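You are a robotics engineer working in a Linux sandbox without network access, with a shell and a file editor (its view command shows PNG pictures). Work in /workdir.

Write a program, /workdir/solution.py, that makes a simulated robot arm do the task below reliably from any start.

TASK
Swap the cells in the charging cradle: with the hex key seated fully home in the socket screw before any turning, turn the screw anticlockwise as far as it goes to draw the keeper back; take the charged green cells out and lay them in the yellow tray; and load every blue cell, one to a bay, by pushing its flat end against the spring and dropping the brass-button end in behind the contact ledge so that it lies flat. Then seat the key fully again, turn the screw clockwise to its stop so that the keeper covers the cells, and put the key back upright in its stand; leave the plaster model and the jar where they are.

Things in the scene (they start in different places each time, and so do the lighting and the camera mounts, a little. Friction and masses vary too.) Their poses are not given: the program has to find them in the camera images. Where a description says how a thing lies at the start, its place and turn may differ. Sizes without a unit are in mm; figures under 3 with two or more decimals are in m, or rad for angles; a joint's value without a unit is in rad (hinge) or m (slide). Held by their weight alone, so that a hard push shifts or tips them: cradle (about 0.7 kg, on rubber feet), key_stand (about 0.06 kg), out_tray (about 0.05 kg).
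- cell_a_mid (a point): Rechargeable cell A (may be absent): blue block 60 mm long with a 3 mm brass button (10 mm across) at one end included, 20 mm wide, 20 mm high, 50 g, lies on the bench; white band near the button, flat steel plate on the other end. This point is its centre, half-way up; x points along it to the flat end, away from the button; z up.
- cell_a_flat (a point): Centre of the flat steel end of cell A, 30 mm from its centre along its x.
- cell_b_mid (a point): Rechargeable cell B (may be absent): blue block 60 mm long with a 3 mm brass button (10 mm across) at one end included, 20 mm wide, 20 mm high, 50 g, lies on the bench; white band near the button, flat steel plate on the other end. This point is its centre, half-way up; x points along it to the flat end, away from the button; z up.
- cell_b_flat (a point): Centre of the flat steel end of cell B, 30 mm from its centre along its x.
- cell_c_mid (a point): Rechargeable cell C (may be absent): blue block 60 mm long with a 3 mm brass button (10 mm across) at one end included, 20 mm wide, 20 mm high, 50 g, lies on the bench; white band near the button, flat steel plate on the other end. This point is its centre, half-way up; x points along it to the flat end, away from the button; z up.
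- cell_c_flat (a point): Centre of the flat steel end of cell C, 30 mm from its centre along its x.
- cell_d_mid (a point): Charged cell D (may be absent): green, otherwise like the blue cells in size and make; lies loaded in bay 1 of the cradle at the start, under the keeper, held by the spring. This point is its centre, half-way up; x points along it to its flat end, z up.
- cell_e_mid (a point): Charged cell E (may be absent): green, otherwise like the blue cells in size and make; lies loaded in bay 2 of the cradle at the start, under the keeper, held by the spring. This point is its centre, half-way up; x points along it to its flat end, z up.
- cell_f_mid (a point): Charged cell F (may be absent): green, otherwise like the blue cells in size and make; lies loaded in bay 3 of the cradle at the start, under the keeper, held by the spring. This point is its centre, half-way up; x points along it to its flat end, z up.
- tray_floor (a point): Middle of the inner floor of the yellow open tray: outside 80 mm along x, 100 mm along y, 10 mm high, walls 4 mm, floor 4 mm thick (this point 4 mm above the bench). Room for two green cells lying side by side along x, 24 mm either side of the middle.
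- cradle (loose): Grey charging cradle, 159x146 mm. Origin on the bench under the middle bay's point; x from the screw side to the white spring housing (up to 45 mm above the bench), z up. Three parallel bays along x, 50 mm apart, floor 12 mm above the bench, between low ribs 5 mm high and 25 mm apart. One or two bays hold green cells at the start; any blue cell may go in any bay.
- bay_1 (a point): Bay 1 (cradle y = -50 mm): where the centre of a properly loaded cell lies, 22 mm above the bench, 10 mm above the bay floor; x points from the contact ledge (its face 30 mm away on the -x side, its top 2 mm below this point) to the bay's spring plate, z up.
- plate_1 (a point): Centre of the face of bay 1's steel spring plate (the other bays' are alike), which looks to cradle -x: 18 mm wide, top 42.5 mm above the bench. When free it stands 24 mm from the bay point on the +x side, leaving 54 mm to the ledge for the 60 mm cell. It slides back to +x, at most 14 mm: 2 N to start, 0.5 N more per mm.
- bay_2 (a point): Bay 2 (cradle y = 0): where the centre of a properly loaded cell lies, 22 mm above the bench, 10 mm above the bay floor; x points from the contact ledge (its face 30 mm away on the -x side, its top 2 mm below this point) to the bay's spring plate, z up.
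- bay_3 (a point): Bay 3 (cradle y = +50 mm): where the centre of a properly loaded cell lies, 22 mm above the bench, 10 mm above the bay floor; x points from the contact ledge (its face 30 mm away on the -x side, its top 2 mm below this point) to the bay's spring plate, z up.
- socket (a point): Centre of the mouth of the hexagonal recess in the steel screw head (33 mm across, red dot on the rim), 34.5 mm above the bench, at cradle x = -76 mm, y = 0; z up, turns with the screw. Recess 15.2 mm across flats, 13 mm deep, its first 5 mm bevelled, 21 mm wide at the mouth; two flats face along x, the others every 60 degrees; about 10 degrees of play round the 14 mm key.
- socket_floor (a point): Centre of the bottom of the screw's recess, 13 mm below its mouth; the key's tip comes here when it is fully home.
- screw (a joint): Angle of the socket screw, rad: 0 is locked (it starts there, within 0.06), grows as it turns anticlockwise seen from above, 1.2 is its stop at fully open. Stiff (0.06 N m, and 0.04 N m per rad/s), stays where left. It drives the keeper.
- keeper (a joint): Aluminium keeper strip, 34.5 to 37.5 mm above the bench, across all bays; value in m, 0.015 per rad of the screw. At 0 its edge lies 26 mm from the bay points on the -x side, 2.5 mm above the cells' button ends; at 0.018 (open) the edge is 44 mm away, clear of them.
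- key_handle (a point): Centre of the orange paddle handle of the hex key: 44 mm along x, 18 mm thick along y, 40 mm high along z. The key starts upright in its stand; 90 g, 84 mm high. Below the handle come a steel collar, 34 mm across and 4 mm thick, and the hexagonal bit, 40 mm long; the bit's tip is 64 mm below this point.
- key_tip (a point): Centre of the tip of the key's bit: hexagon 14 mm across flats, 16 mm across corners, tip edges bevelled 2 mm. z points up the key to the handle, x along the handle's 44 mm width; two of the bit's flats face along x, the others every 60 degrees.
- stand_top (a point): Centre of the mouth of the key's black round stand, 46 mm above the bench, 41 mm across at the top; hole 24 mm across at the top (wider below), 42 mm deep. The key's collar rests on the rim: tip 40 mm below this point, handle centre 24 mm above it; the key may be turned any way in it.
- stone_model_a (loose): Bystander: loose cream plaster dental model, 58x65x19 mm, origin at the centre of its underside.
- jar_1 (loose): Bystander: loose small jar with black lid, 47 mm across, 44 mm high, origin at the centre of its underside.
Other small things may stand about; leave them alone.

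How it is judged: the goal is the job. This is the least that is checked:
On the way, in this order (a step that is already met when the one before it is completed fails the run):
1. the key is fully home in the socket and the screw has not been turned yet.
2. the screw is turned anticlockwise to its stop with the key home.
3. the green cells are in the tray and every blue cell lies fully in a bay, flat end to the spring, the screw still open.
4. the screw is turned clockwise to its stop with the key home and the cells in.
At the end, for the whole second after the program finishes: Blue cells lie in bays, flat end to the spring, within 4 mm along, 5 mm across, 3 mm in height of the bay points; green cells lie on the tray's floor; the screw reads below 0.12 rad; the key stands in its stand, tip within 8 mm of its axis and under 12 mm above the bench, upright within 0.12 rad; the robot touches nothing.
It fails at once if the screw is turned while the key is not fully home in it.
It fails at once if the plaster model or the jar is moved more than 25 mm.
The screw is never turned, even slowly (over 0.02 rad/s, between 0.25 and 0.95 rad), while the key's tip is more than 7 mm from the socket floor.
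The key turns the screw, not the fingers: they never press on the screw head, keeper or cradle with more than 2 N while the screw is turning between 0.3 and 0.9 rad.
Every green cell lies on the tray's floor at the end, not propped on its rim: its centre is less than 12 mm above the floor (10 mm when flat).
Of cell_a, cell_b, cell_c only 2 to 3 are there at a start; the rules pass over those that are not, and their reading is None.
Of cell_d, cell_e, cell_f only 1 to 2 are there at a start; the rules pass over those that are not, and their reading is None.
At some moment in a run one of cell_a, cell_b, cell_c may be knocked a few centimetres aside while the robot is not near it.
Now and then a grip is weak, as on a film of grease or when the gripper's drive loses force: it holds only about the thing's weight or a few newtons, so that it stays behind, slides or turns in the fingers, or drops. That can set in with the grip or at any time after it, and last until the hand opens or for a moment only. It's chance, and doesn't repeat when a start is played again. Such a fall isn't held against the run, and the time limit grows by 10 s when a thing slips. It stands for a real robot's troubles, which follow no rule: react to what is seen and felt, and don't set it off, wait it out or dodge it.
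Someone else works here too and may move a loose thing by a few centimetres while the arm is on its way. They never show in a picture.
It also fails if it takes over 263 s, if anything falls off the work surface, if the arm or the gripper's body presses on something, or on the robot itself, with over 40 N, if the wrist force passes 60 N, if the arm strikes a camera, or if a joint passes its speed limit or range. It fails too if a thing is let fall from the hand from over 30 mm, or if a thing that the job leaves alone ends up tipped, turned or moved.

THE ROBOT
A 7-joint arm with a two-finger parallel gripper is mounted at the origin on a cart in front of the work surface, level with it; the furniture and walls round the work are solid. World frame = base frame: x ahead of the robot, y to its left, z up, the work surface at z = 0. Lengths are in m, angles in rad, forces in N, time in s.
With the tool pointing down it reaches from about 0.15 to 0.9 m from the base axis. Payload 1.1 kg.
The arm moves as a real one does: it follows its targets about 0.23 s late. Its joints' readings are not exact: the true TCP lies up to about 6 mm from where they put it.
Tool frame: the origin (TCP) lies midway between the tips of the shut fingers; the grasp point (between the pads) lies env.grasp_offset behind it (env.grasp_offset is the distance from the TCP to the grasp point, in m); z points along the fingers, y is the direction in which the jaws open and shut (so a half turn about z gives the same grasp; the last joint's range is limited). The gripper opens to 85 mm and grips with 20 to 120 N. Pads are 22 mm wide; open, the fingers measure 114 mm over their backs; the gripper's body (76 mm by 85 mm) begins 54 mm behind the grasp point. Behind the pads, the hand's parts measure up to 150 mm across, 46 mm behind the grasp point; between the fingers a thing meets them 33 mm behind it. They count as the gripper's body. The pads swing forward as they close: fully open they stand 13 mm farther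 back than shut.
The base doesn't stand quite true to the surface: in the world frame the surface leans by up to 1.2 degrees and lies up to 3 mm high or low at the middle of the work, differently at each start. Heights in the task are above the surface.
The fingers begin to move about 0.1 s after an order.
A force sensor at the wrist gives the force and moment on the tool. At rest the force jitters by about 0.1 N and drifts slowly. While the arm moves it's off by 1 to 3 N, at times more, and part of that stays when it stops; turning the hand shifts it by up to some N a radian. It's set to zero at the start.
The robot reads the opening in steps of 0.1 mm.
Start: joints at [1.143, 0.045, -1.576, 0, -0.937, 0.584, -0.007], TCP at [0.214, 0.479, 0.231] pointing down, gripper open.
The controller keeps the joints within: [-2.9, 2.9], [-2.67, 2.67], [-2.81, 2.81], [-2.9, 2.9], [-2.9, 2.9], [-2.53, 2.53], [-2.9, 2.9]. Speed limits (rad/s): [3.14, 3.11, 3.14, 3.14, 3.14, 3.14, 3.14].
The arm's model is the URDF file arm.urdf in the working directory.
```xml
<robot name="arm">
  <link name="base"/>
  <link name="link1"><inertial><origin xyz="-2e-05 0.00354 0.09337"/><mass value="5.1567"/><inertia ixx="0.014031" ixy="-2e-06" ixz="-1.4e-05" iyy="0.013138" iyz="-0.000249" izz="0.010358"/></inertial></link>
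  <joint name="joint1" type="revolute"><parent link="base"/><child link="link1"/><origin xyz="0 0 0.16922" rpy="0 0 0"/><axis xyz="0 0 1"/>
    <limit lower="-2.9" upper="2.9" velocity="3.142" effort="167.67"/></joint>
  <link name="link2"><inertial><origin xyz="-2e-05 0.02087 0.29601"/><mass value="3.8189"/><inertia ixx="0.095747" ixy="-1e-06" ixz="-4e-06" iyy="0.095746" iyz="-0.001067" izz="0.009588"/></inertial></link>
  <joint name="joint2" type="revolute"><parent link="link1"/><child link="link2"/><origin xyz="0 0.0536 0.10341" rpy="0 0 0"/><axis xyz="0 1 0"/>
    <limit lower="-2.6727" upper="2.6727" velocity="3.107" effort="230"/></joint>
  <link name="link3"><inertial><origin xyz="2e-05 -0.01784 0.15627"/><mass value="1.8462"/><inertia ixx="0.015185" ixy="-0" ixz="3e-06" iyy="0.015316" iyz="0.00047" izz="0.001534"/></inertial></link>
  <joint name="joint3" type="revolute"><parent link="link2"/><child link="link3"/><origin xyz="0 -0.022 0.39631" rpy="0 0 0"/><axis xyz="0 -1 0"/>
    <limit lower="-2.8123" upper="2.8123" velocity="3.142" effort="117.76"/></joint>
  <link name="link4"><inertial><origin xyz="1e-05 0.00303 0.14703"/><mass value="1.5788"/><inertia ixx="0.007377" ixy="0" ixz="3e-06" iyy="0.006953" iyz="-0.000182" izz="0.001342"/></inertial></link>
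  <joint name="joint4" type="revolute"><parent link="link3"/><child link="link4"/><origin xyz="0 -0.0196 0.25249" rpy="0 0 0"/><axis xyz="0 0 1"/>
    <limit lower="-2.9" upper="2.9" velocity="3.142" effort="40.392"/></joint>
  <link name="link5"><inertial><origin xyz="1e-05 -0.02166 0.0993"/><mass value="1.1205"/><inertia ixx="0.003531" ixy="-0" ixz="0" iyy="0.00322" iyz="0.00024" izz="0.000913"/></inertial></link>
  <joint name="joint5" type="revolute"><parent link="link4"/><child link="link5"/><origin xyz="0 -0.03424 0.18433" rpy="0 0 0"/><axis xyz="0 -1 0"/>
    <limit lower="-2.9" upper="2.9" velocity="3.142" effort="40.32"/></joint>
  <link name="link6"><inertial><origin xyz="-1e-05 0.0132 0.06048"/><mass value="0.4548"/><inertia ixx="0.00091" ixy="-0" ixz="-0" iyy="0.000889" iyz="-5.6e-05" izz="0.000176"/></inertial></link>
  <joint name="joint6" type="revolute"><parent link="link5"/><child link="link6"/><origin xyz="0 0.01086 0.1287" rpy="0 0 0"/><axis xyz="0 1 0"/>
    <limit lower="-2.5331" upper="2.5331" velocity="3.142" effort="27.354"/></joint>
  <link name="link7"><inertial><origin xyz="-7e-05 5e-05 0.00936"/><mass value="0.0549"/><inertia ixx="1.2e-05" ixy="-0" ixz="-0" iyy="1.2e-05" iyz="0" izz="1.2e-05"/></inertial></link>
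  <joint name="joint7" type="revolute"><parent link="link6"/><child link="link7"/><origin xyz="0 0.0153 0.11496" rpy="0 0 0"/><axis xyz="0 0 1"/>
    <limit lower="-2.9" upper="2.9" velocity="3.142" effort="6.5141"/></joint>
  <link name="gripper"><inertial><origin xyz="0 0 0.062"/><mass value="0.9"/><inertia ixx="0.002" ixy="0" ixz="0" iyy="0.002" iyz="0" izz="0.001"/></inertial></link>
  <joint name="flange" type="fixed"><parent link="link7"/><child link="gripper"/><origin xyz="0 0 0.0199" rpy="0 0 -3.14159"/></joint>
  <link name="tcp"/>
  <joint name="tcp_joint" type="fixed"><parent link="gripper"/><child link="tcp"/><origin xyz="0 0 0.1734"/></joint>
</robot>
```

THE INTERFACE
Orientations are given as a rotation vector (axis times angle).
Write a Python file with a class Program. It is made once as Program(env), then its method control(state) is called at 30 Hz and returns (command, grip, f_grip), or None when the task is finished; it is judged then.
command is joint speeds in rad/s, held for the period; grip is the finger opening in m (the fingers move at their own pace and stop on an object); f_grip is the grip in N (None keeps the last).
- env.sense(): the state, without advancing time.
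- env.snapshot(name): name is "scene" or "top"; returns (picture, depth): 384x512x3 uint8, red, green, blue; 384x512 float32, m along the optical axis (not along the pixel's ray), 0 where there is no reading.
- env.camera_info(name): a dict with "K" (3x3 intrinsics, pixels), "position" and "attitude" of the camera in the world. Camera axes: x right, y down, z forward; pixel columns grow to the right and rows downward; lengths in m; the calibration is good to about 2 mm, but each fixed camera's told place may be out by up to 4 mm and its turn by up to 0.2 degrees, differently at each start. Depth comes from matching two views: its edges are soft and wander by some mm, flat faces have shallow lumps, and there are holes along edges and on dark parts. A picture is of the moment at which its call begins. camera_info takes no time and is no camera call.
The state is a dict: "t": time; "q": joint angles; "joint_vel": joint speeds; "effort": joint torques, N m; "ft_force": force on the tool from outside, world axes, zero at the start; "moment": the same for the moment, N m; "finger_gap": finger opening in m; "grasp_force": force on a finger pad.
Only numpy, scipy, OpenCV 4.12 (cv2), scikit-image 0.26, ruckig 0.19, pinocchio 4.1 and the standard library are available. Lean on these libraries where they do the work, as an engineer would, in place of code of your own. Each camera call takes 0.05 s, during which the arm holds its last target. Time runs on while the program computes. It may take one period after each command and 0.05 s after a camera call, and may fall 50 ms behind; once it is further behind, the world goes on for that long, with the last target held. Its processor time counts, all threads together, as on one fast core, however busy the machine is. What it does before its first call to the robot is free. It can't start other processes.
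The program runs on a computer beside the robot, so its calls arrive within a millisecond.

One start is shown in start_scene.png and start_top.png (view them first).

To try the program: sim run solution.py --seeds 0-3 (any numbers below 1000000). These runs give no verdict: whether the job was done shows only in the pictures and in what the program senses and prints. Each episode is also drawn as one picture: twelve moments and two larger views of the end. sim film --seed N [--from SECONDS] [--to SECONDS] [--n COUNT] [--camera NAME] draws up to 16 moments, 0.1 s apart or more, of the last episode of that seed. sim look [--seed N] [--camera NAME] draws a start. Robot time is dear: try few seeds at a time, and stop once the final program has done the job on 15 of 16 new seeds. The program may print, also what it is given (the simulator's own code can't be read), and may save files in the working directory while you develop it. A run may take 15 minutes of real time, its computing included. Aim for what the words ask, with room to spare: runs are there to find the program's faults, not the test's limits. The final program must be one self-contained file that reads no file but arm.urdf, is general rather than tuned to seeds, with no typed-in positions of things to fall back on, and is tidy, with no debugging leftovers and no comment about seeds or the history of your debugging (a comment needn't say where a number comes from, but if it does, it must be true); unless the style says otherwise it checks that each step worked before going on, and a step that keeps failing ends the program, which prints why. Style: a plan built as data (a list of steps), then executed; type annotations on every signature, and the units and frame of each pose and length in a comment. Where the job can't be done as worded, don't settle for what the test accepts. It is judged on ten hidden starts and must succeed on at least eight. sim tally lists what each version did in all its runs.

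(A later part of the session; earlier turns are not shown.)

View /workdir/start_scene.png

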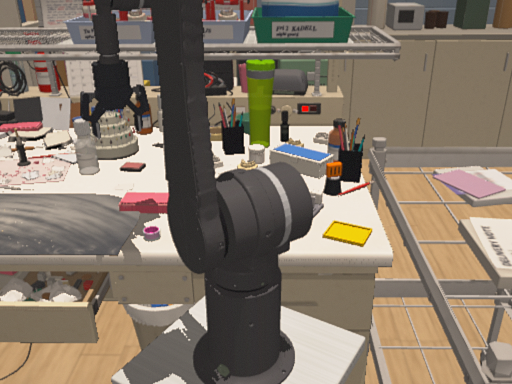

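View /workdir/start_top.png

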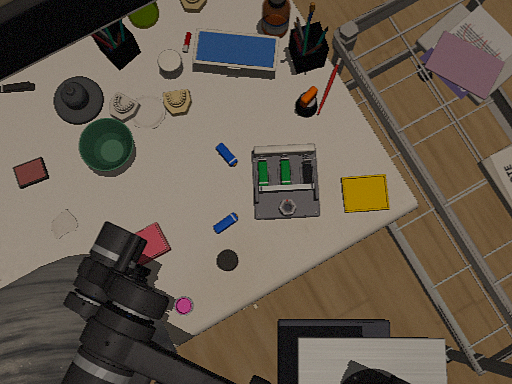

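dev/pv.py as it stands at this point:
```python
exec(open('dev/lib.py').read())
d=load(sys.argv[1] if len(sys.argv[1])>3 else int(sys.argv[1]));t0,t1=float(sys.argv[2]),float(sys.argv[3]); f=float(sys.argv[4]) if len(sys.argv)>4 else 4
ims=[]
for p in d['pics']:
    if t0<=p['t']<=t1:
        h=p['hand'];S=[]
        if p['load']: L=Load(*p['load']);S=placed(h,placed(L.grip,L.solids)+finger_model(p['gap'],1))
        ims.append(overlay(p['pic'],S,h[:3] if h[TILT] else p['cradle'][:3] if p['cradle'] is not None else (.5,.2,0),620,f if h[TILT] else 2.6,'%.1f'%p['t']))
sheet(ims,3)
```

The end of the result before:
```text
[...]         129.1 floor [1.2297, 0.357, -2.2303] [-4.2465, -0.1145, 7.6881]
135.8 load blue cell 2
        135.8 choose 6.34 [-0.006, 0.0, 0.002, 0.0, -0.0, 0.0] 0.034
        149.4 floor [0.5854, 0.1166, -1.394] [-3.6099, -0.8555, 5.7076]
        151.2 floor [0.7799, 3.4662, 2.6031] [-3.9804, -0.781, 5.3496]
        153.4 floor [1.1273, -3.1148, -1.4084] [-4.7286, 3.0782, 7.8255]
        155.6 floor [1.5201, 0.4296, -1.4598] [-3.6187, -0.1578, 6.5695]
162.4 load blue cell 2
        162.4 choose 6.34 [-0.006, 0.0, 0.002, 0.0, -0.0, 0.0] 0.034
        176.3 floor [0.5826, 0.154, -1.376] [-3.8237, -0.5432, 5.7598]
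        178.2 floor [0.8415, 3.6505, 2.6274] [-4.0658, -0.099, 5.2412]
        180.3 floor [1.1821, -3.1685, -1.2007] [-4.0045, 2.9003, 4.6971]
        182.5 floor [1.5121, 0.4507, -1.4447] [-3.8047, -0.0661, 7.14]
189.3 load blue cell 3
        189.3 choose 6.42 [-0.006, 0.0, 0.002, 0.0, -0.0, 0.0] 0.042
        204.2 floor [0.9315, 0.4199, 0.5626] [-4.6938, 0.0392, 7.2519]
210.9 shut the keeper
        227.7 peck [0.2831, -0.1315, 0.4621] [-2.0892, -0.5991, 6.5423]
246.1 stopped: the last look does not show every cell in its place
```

```bash
cd /workdir && for r in 6386 6664; do echo == $r; sed -n '/load blue cell 1/,$p' dev/runs/*$r.txt | grep -vE "green \[|key \[|stand|floor|cradle again" | cut -c1-150 | head -120; done; echo == 13;  sed -n '/load blue cell 1/,/^160/p' dev/runs/*3462.txt | grep -vE "green \[|key \[|stand|floor|cradle again" | cut -c1-150
```

```bash
cd /workdir && python dev/pv.py 6386 130 215 && cp pics/a.png pics/b.png; python dev/pv.py 6664 90 246 5
```

```text
== 6386
68.4 load blue cell 1
        68.4 choose 6.42 [-0.006, 0.0, 0.002, 0.0, -0.0, 0.0] 0.042
        72.8 grasp 18.396 53.0498 [-2.2742, -1.7074, 15.8754]
        76.1 grip blue [-1.2848, -1.8089, -0.0473] 0.7699
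        76.1 cradle [0.0651, -0.2171] 0.0009 1.3399 0.7109
        80.9 plate -0.4396 [-1.253, -0.5995, -0.3303]
        86.8 loaded [1.2923, 1.1566, 3.4996] 9.0815 1.9555 [-20.1528, 0.3375, 21.2724]
        90.5 cradle [-0.28, -0.2024] -0.0031 1.3498 0.6841
        90.5 blue [0.4826, 0.5191, 0.01, 5.7665, 0.0, 0.0] 0.9339 0.959 0.9931
        90.5 blue [0.5041, 0.2333, 0.022, 0.0099, 0.0, 0.0] 0.8554 0.9432 1.2462
        90.5 survey [[-2.065, -45.5107]] [[-0.5059, -20.2251]]
        92.3 cradle [0.1695, 0.0442] -0.0038 1.3909 0.7281
        92.3 blue [0.4825, 0.5191, 0.01, 5.7648, 0.0, 0.0] 0.9299 0.959 0.9793
        92.3 blue [0.504, 0.2332, 0.022, 0.0127, 0.0, 0.0] 0.8498 0.9432 1.1674
        92.3 survey [[-2.2102, -45.5926]] [[-0.3989, -20.2432]]
92.3 load blue cell 1
        92.3 choose 6.42 [-0.006, 0.0, 0.002, 0.0, -0.0, 0.0] 0.042
        97.4 grasp 18.688 53.3622 [0.076, 1.4769, 0.7461]
        100.6 grip blue [-3.55, 7.4822, -0.0079] 0.7732
100.6   the cell sits badly in the fingers
        105.6 lay [0.666, 0.4039, 0.5255]
        108.6 cradle [0.2965, -0.3447] 0.0151 1.2875 0.6805
        108.6 blue [0.4826, 0.5191, 0.01, 5.7598, 0.0, 0.0] 0.93 0.959 1.0247
        108.6 blue [0.4976, 0.1518, 0.01, 0.0134, 0.0, 0.0] 0.8766 0.9802 1.1668
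        108.6 survey [] [[-0.5573, -20.2274]]
        110.3 cradle [0.0374, 0.0499] 0.0005 1.2868 0.7184
        110.3 blue [0.4827, 0.5191, 0.01, 5.768, 0.0, 0.0] 0.9347 0.9601 1.0284
        110.3 blue [0.4972, 0.1519, 0.01, 0.0127, 0.0, 0.0] 0.871 0.9778 1.1487
        110.3 survey [] [[-0.4765, -20.1572]]
110.3 load blue cell 1
        110.3 choose 6.42 [-0.006, 0.0, 0.002, 0.0, -0.0, 0.0] 0.042
        114.8 grasp 18.542 53.4007 [-2.9426, -0.6851, 15.3962]
        118.0 grip blue [-1.7239, -0.8602, -0.0223] 0.7638
        118.0 cradle [0.5434, -0.1127] 0.0049 1.3395 0.709
        122.7 plate -1.6321 [-1.4668, -0.5581, -0.5868]
        131.5 loaded [0.5858, 0.3411, 1.2415] 7.5061 0.4116 [-18.0202, -0.7228, 16.4341]
        135.3 cradle [1.9516, 1.2102] 0.0202 1.333 0.671
        135.3 blue [0.4825, 0.5191, 0.01, 5.7682, 0.0, 0.0] 0.932 0.959 0.9705
        135.3 blue [0.5098, 0.2295, 0.022, 0.027, 0.0, 0.0] 0.8494 0.9772 0.8704
        135.3 survey [[-0.4405, -50.341]] [[-0.5346, -20.2697]]
        137.2 cradle [0.2334, 0.0021] -0.0005 1.3435 0.7125
        137.2 blue [0.4827, 0.5191, 0.01, 5.7599, 0.0, 0.0] 0.932 0.9601 1.0145
        137.2 blue [0.5098, 0.2295, 0.022, 0.0237, 0.0, 0.0] 0.8485 0.9772 0.8805
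        137.2 survey [[-0.6553, -50.3396]] [[-0.7469, -20.2674]]
137.2 load blue cell 2
        137.2 choose 2.4 [0.002, 0.0, 0.0064, 0.0, 0.3, 0.0] 0.074
        142.2 grasp 57.67 49.0804 [-2.1517, -2.8313, 17.324]
143.1   the cell was hemmed in and has to be taken afresh
        148.5 lay [0.4619, 0.5432, 0.8869]
        151.5 cradle [-0.4713, -0.0494] 0.0001 1.3127 0.6796
        151.5 blue [0.4496, 0.4525, 0.01, 4.7073, 0.0, 0.0] 0.9666 0.9627 0.9475
        151.5 blue [0.5102, 0.2294, 0.022, 0.0315, 0.0, 0.0] 0.8481 0.9772 0.856
        151.5 survey [[0.1633, -50.3664]] [[-0.5622, -20.2269]]
        153.2 cradle [0.3479, 0.0086] -0.0005 1.338 0.714
        153.2 blue [0.4496, 0.4525, 0.01, 4.7058, 0.0, 0.0] 0.9669 0.9633 0.9612
        153.2 blue [0.5097, 0.2295, 0.022, 0.0277, 0.0, 0.0] 0.8423 0.9772 0.8729
        153.2 survey [[-0.656, -50.3248]] [[-0.5101, -20.2381]]
153.2 load blue cell 2
        153.2 choose 6.42 [-0.006, 0.0, 0.002, 0.0, -0.0, 0.0] 0.042
        158.6 grasp 18.396 52.9398 [-2.0815, -1.6167, 12.0532]
        159.1 weak at lift
        161.6 grasp 18.396 53.0123 [-1.7607, -2.4401, 14.3381]
        165.2 grip blue [0.0413, -3.074, -0.0292] 0.7512
        165.2 cradle [0.4847, 0.0008] 0.0012 1.3568 0.7061
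169.0   the cell met something above the bay
        173.5 lay [0.6679, 0.2042, 2.2996]
        176.6 cradle [-0.1209, 0.0214] 0.0006 1.3301 0.6819
        176.6 blue [0.51, 0.2295, 0.022, 0.0271, 0.0, 0.0] 0.8521 0.9722 0.8757
        176.6 blue [0.5219, 0.1537, 0.01, 0.0181, 0.0, 0.0] 0.8546 0.9827 0.8695
        176.6 survey [[-0.2601, -50.3522]] [[-0.3677, -20.2512]]
        178.3 cradle [0.2279, 0.0061] 0.0002 1.3406 0.7097
        178.3 blue [0.5103, 0.2296, 0.022, 0.0307, 0.0, 0.0] 0.8506 0.9735 0.8417
        178.3 blue [0.5216, 0.1536, 0.01, 0.0153, 0.0, 0.0] 0.842 0.9821 0.8431
        178.3 survey [[-0.1564, -50.2004]] [[-0.2947, -20.2907]]
178.3 load blue cell 2
        178.3 choose 6.42 [-0.006, 0.0, 0.002, 0.0, -0.0, 0.0] 0.042
        182.8 grasp 18.542 53.3783 [-2.8012, -0.6789, 14.3539]
        186.1 grip blue [-1.6808, -0.7656, -0.0374] 0.7808
        186.1 cradle [0.4497, -0.0283] 0.0006 1.3703 0.7099
190.1   the cell met something above the bay
        195.0 lay [0.3637, 0.6321, -1.4408]
        198.2 cradle [-0.6192, -0.0894] -0.0005 1.2956 0.6818
        198.2 blue [0.5074, 0.4097, 0.01, 0.0144, 0.0, 0.0] 0.8724 0.9665 0.8765
        198.2 blue [0.5101, 0.2294, 0.022, 0.0343, 0.0, 0.0] 0.849 0.9772 0.8588
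        198.2 survey [[0.2496, -50.3176]] [[-0.415, -20.2266]]
        199.9 cradle [0.6433, 0.0576] 0.0001 1.3369 0.7144
        199.9 blue [0.5075, 0.4098, 0.01, 0.0125, 0.0, 0.0] 0.8719 0.9665 0.8774
        199.9 blue [0.5101, 0.2294, 0.022, 0.0315, 0.0, 0.0] 0.8488 0.9772 0.8417
        199.9 survey [[-0.3642, -50.3582]] [[-0.3737, -20.2619]]
199.9 load blue cell 2
        199.9 choose 6.42 [-0.006, 0.0, 0.002, 0.0, -0.0, 0.0] 0.042
        204.6 grasp 18.396 52.8799 [-2.3188, -1.2772, 12.0247]
        207.9 grip blue [-1.6852, -2.4375, -0.0452] 0.7789
        207.9 cradle [0.4497, -0.0261] 0.0002 1.3783 0.7053
211.8   the cell met something above the bay
        216.3 lay [0.6664, 0.1976, 1.3213]
        219.5 cradle [-0.4945, 0.0207] -0.0002 1.3232 0.6801
        219.5 blue [0.5104, 0.2296, 0.022, 0.0312, 0.0, 0.0] 0.8496 0.9722 0.8505
        219.5 blue [0.5256, 0.1537, 0.01, 0.0179, 0.0, 0.0] 0.8516 0.984 0.8957
        219.5 survey [[0.4168, -50.2227]] [[-0.511, -20.2207]]
        221.2 cradle [0.4695, -0.013] -0.0001 1.3466 0.7141
        221.2 blue [0.5105, 0.2296, 0.022, 0.0284, 0.0, 0.0] 0.8509 0.9772 0.8473
        221.2 blue [0.5245, 0.1537, 0.01, 0.0184, 0.0, 0.0] 0.8737 0.9821 0.8749
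        221.2 survey [[0.0461, -50.2313]] [[-0.4919, -20.2417]]
221.2 load blue cell 2
        221.2 choose 6.42 [-0.006, 0.0, 0.002, 0.0, -0.0, 0.0] 0.042
        225.6 grasp 18.542 53.3622 [-2.8266, -0.7816, 14.0732]
        229.0 grip blue [-2.7991, -1.0244, -0.0327] 0.7709
        229.0 cradle [0.4375, -0.0485] 0.0012 1.3633 0.7075
232.9   the cell met something above the bay
        237.8 lay [0.6169, 0.2041, -1.1712]
        241.3 cradle [-0.1827, -0.0018] 0.0009 1.3277 0.6777
        241.3 blue [0.5102, 0.2295, 0.022, 0.0324, 0.0, 0.0] 0.8471 0.9772 0.8157
        241.3 blue [0.6393, 0.2866, 0.01, 0.0197, 0.0, 0.0] 0.8177 0.9774 1.132
        241.3 survey [[-0.1048, -50.3578]] [[-0.1, -20.3364]]
        243.1 cradle [0.1191, 0.0758] -0.0004 1.3387 0.7087
        243.1 blue [0.5105, 0.2296, 0.022, 0.0291, 0.0, 0.0] 0.85 0.9722 0.8502
        243.1 blue [0.6393, 0.2866, 0.01, 0.0174, 0.0, 0.0] 0.8179 0.9774 1.1329
        243.1 survey [[0.0973, -50.324]] [[-0.6277, -20.2477]]
243.1 load blue cell 2
== 6664
63.9 load blue cell 1
        63.9 choose 6.42 [-0.006, 0.0, 0.002, 0.0, -0.0, 0.0] 0.042
        69.8 grasp 18.396 52.7358 [-2.2313, -1.1225, 11.0833]
        74.0 grip blue [1.8064, -2.324, -0.0304] 0.7733
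        74.0 cradle [0.0007, 0.0006] 0.0 1.2459 0.6954
        78.7 plate -0.0091 [-1.9455, -0.4437, -0.8927]
        82.8 loaded [0.2055, 0.6883, 1.9279] 9.9324 2.51 [-21.0407, -0.4277, 19.846]
        86.3 cradle [4.1791, 0.0452] 0.0252 1.2417 0.7292
        86.3 blue [0.4096, 0.4044, 0.01, 3.3443, 0.0, 0.0] 0.966 0.8829 0.6187
        86.3 blue [0.5086, 0.1098, 0.022, 0.0991, 0.0, 0.0] 0.8677 0.9193 0.7708
        86.3 blue [0.5074, 0.4604, 0.01, 0.7451, 0.0, 0.0] 0.8732 0.8747 0.6097
        86.3 survey [[0.8201, -49.149]] [[-0.0416, -21.7203]]
86.3 load blue cell 2
        86.3 choose 5.22 [-0.0061, 0.0, 0.0005, 0.0, 0.3, 0.0] 0.042
        92.5 grasp 18.104 50.6564 [-1.9073, -1.652, 12.2778]
        96.7 grip blue [0.9883, -4.9672, 0.0471] 0.8219
        96.7 cradle [-0.229, -0.0068] 0.0012 1.2354 0.7099
        101.4 plate -1.4474 [-2.411, -1.1139, -0.5358]
        105.1 loaded [4.001, -0.7306, 1.6771] 0.4823 0.7973 [-4.2172, -1.9717, 12.1444]
        108.5 cradle [8.9417, -0.8145] -0.0038 1.2577 0.7466
        108.5 blue [0.5073, 0.4602, 0.01, 0.75, 0.0, 0.0] 0.8731 0.8641 0.6376
        108.5 blue [0.5105, 0.1585, 0.022, 0.108, 0.0, 0.0] 0.8612 0.9324 0.5922
        108.5 blue [0.5167, 0.1096, 0.022, 0.0888, 0.0, 0.0] 0.8709 0.9294 0.7426
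        108.5 survey [[-1.3108, -0.0617], [0.1718, -49.2855]] [[0.367, -21.7124]]
108.5 load blue cell 2
        108.5 choose 6.34 [-0.006, 0.0, 0.002, 0.0, -0.0, 0.0] 0.034
        113.8 grasp 18.542 50.4794 [-0.8541, -1.3799, 4.7038]
        116.9 grip blue [-2.7516, 0.9062, 0.003] 0.7968
        116.9 cradle [-1.858, -0.0697] 0.0066 1.2944 0.712
        121.1 plate -3.0027 [-2.3477, -0.2523, 1.4205]
        132.0 loaded [0.4129, 1.2501, 1.6325] 10.9663 2.6704 [-20.7797, -1.6142, 17.153]
        135.8 cradle [1.5798, -0.0712] 0.0039 1.2317 0.7399
        135.8 blue [0.5071, 0.46, 0.01, 0.7472, 0.0, 0.0] 0.8662 0.8717 0.6219
        135.8 blue [0.5125, 0.1597, 0.022, 0.1147, 0.0, 0.0] 0.8427 0.923 0.7831
        135.8 blue [0.5189, 0.1098, 0.022, 0.0928, 0.0, 0.0] 0.8687 0.9187 0.7724
        135.8 survey [[-0.7792, 1.0084], [0.5279, -49.2745]] [[0.3446, -21.659]]
135.8 load blue cell 2
        135.8 choose 6.34 [-0.006, 0.0, 0.002, 0.0, -0.0, 0.0] 0.034
        140.7 grasp 18.542 52.2843 [-1.6023, -1.2422, 8.8322]
        143.8 grip blue [-3.2, 0.5288, 0.0073] 0.7763
        143.8 cradle [-1.5169, -0.1375] 0.0052 1.2551 0.717
        148.0 plate -2.7316 [-1.3522, -0.0932, 1.2457]
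        158.7 loaded [1.9778, 1.562, 1.4263] 7.5912 2.1257 [-15.9422, -1.7515, 16.1326]
        162.4 cradle [4.072, -0.1097] 0.0034 1.2589 0.7408
        162.4 blue [0.5067, 0.4599, 0.01, 0.7393, 0.0, 0.0] 0.8602 0.8676 0.603
        162.4 blue [0.5157, 0.1606, 0.022, 0.1081, 0.0, 0.0] 0.8535 0.915 0.8399
        162.4 blue [0.5232, 0.1102, 0.022, 0.1052, 0.0, 0.0] 0.8815 0.9282 0.5672
        162.4 survey [[-1.4891, 1.7429], [0.7623, -49.2032]] [[-0.0643, -21.7415]]
162.4 load blue cell 2
        162.4 choose 6.34 [-0.006, 0.0, 0.002, 0.0, -0.0, 0.0] 0.034
        167.6 grasp 18.542 52.1899 [-2.7174, -2.1712, 9.9639]
        170.8 grip blue [-2.5082, 0.8066, 0.0048] 0.7802
        170.8 cradle [-1.8136, -0.1466] 0.007 1.2796 0.7075
        174.9 plate -2.9642 [-2.3601, -0.2229, 1.298]
        185.6 loaded [1.7452, 1.5429, 1.5536] 7.852 2.2562 [-16.1985, -1.6646, 15.3118]
        189.3 cradle [3.0495, -0.1195] 0.0024 1.2075 0.7409
        189.3 blue [0.5074, 0.4605, 0.01, 0.7418, 0.0, 0.0] 0.8703 0.8747 0.5999
        189.3 blue [0.5198, 0.1609, 0.022, 0.1039, 0.0, 0.0] 0.8481 0.9119 0.6118
        189.3 blue [0.5263, 0.1103, 0.022, 0.1094, 0.0, 0.0] 0.8444 0.9586 0.769
        189.3 survey [[-0.6119, 1.6925], [0.5933, -49.2894]] [[0.4814, -21.6932]]
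189.3 load blue cell 3
        189.3 choose 6.42 [-0.006, 0.0, 0.002, 0.0, -0.0, 0.0] 0.042
        194.5 grasp 18.25 52.4856 [-1.8091, -2.1586, 11.3095]
        198.2 grip blue [-2.8835, -3.1935, -0.0117] 0.7835
        198.2 cradle [1.2704, 0.0739] 0.0011 1.3445 0.6397
        203.0 plate -0.0207 [-1.5032, -0.4399, -1.3028]
        207.2 loaded [3.3631, -0.4484, 1.4929] 9.2058 2.3785 [-18.4331, -0.9269, 16.8145]
        210.9 cradle [4.0836, -0.1393] -0.0221 1.2287 0.7594
        210.9 blue [0.5216, 0.2093, 0.022, 0.1016, 0.0, 0.0] 0.8772 0.9066 0.5809
        210.9 blue [0.5243, 0.1611, 0.022, 0.0851, 0.0, 0.0] 0.8267 0.9072 0.5837
        210.9 blue [0.5299, 0.1103, 0.022, 0.0804, 0.0, 0.0] 0.882 0.9562 0.5989
        210.9 survey [[0.7728, 49.7464], [-0.6522, 1.5115], [0.7262, -49.5544]] [[0.4631, -21.6612]]
210.9 shut the keeper
        218.9 grasp 17.082 59.3589 [-1.3339, -0.0323, 5.9924]
        222.4 grip orange [-1.7517, -1.1366, -0.0317] 0.7175
        222.4 cradle [-0.6536, -0.0944] -0.0015 1.242 0.7092
        227.7 peck [0.2831, -0.1315, 0.4621] [-2.0892, -0.5991, 6.5423]
        231.7 stop 0.0668 0.0914 0.1173 [-0.8141, -0.7509, 0.4603]
        232.9 socket error [0.9403, 0.2309, 0.0]
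        234.0 out [-0.0505, -0.0574, -0.0755]
        237.0 grip orange [-2.7292, 1.2635, -0.0287] 0.7502
        242.7 stow [0.6499, -0.0416, 0.2759]
        246.1 cradle [-0.6703, 0.2023] 0.0012 0.0388 0.7438
        246.1 blue [0.522, 0.2093, 0.022, 0.1031, 0.0, 0.0] 0.8858 0.9185 0.5601
        246.1 blue [0.5221, 0.1609, 0.022, 0.0755, 0.0, 0.0] 0.843 0.8887 0.6158
        246.1 blue [0.53, 0.1103, 0.022, 0.0784, 0.0, 0.0] 0.8858 0.9586 0.5911
        246.1 survey [[1.8488, 49.5424], [-2.1435, 1.3459], [1.3911, -49.8237]] [[-0.078, -21.6705]]
246.1 stopped: the last look does not show every cell in its place
== 13
77.3 load blue cell 1
        77.3 choose 6.42 [-0.006, 0.0, 0.002, 0.0, -0.0, 0.0] 0.042
        82.5 grasp 18.396 52.6904 [-2.185, -1.67, 10.719]
        85.9 grip blue [-1.4008, -0.7173, -0.0229] 0.7391
        85.9 cradle [0.0005, 0.0007] 0.0 1.2513 0.8037
        90.8 plate 1.7244 [-1.3076, 0.4547, -0.1498]
        104.0 loaded [6.3052, 0.1865, 3.8851] 9.3333 2.8683 [-12.1791, -0.6961, 16.4385]
        107.5 cradle [0.5839, 0.3025] 0.0051 1.2587 0.8267
        107.5 blue [0.3367, 0.3559, 0.01, 1.0947, 0.0, 0.0] 0.9459 0.9199 0.6574
        107.5 blue [0.5165, 0.132, 0.022, -0.0996, 0.0, 0.0] 0.8761 0.9294 0.6657
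        107.5 blue [0.5165, 0.4992, 0.01, 2.0359, 0.0, 0.0] 0.9386 0.9213 0.6408
        107.5 survey [[0.4436, -49.8169]] [[-1.0749, -22.6293], [-1.4966, 23.0528]]
107.5 load blue cell 2
        107.5 choose 5.14 [-0.0061, 0.0, 0.0005, 0.0, 0.3, 0.0] 0.034
        111.8 grasp 18.396 50.3357 [-2.2193, -1.0365, 14.0376]
        115.3 grip blue [-0.6801, -0.7789, 0.0118] 0.7539
        115.3 cradle [0.1211, 0.1604] 0.0028 1.253 0.79
        120.2 plate 0.9803 [-2.3163, 0.5245, 0.2477]
        124.0 loaded [0.3924, -1.9101, 1.3987] 3.4131 2.7196 [-14.28, 5.2126, 18.0686]
        127.4 cradle [2.726, -0.5646] -0.0017 1.2455 0.8264
        127.4 blue [0.5189, 0.1311, 0.022, 6.1798, 0.0, 0.0] 0.8699 0.906 0.6834
        127.4 blue [0.5241, 0.1787, 0.022, -0.098, 0.0, 0.0] 0.8676 0.9165 0.7347
        127.4 blue [0.5167, 0.4992, 0.01, 2.0434, 0.0, 0.0] 0.941 0.9224 0.6315
        127.4 survey [[0.2502, -49.8925], [0.7324, -2.0363]] [[-0.4492, -22.5569], [-1.5231, 23.0308]]
127.4 load blue cell 3
        127.4 choose 0.42 [0.0125, 0.0, -0.0101, 0.0, 0.6, 0.0] 0.042
        132.8 grasp 17.958 49.2931 [-2.1277, -0.1186, 7.8388]
133.7   the cell was hemmed in and has to be taken afresh
        139.7 lay [0.363, 0.6609, 0.7176]
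        142.9 cradle [0.0768, -0.0408] -0.0009 1.2581 0.8269
        142.9 blue [0.519, 0.1311, 0.022, 6.1799, 0.0, 0.0] 0.8715 0.906 0.6686
        142.9 blue [0.5241, 0.1787, 0.022, -0.0981, 0.0, 0.0] 0.8696 0.9212 0.7255
        142.9 blue [0.5921, 0.4633, 0.01, 0.0235, 0.0, 0.0] 0.8614 0.9576 0.9561
        142.9 survey [[0.3647, -49.8612], [0.6889, -1.9846]] [[-1.2054, -22.6181], [-1.1295, 23.0496]]
142.9 load blue cell 3
        142.9 choose 1.2407 [-0.0053, 0.0, -0.003, 0.0, -0.3, 0.0] 0.034
        148.7 grasp 17.958 49.685 [-2.1931, -0.6549, 8.4903]
        152.5 grip blue [0.4072, -5.3342, -0.1175] 0.8007
152.5   the cell sits badly in the fingers
        157.1 lay [0.5064, 0.2207, 3.4588]
        160.0 cradle [0.0201, -0.0132] 0.0002 1.2628 0.8268
        160.0 blue [0.5189, 0.1311, 0.022, 6.18, 0.0, 0.0] 0.868 0.9066 0.679
        160.0 blue [0.5198, 0.3094, 0.01, 0.0044, 0.0, 0.0] 0.8727 0.9811 0.8302
        160.0 blue [0.5241, 0.1787, 0.022, -0.1006, 0.0, 0.0] 0.8658 0.923 0.7502
        160.0 survey [[0.2057, -49.8366], [0.6122, -1.9575]] [[-1.0946, -22.6241], [-1.1683, 23.0501]]
160.0 load blue cell 3
```

View /workdir/pics/b.png

View /workdir/pics/a.png

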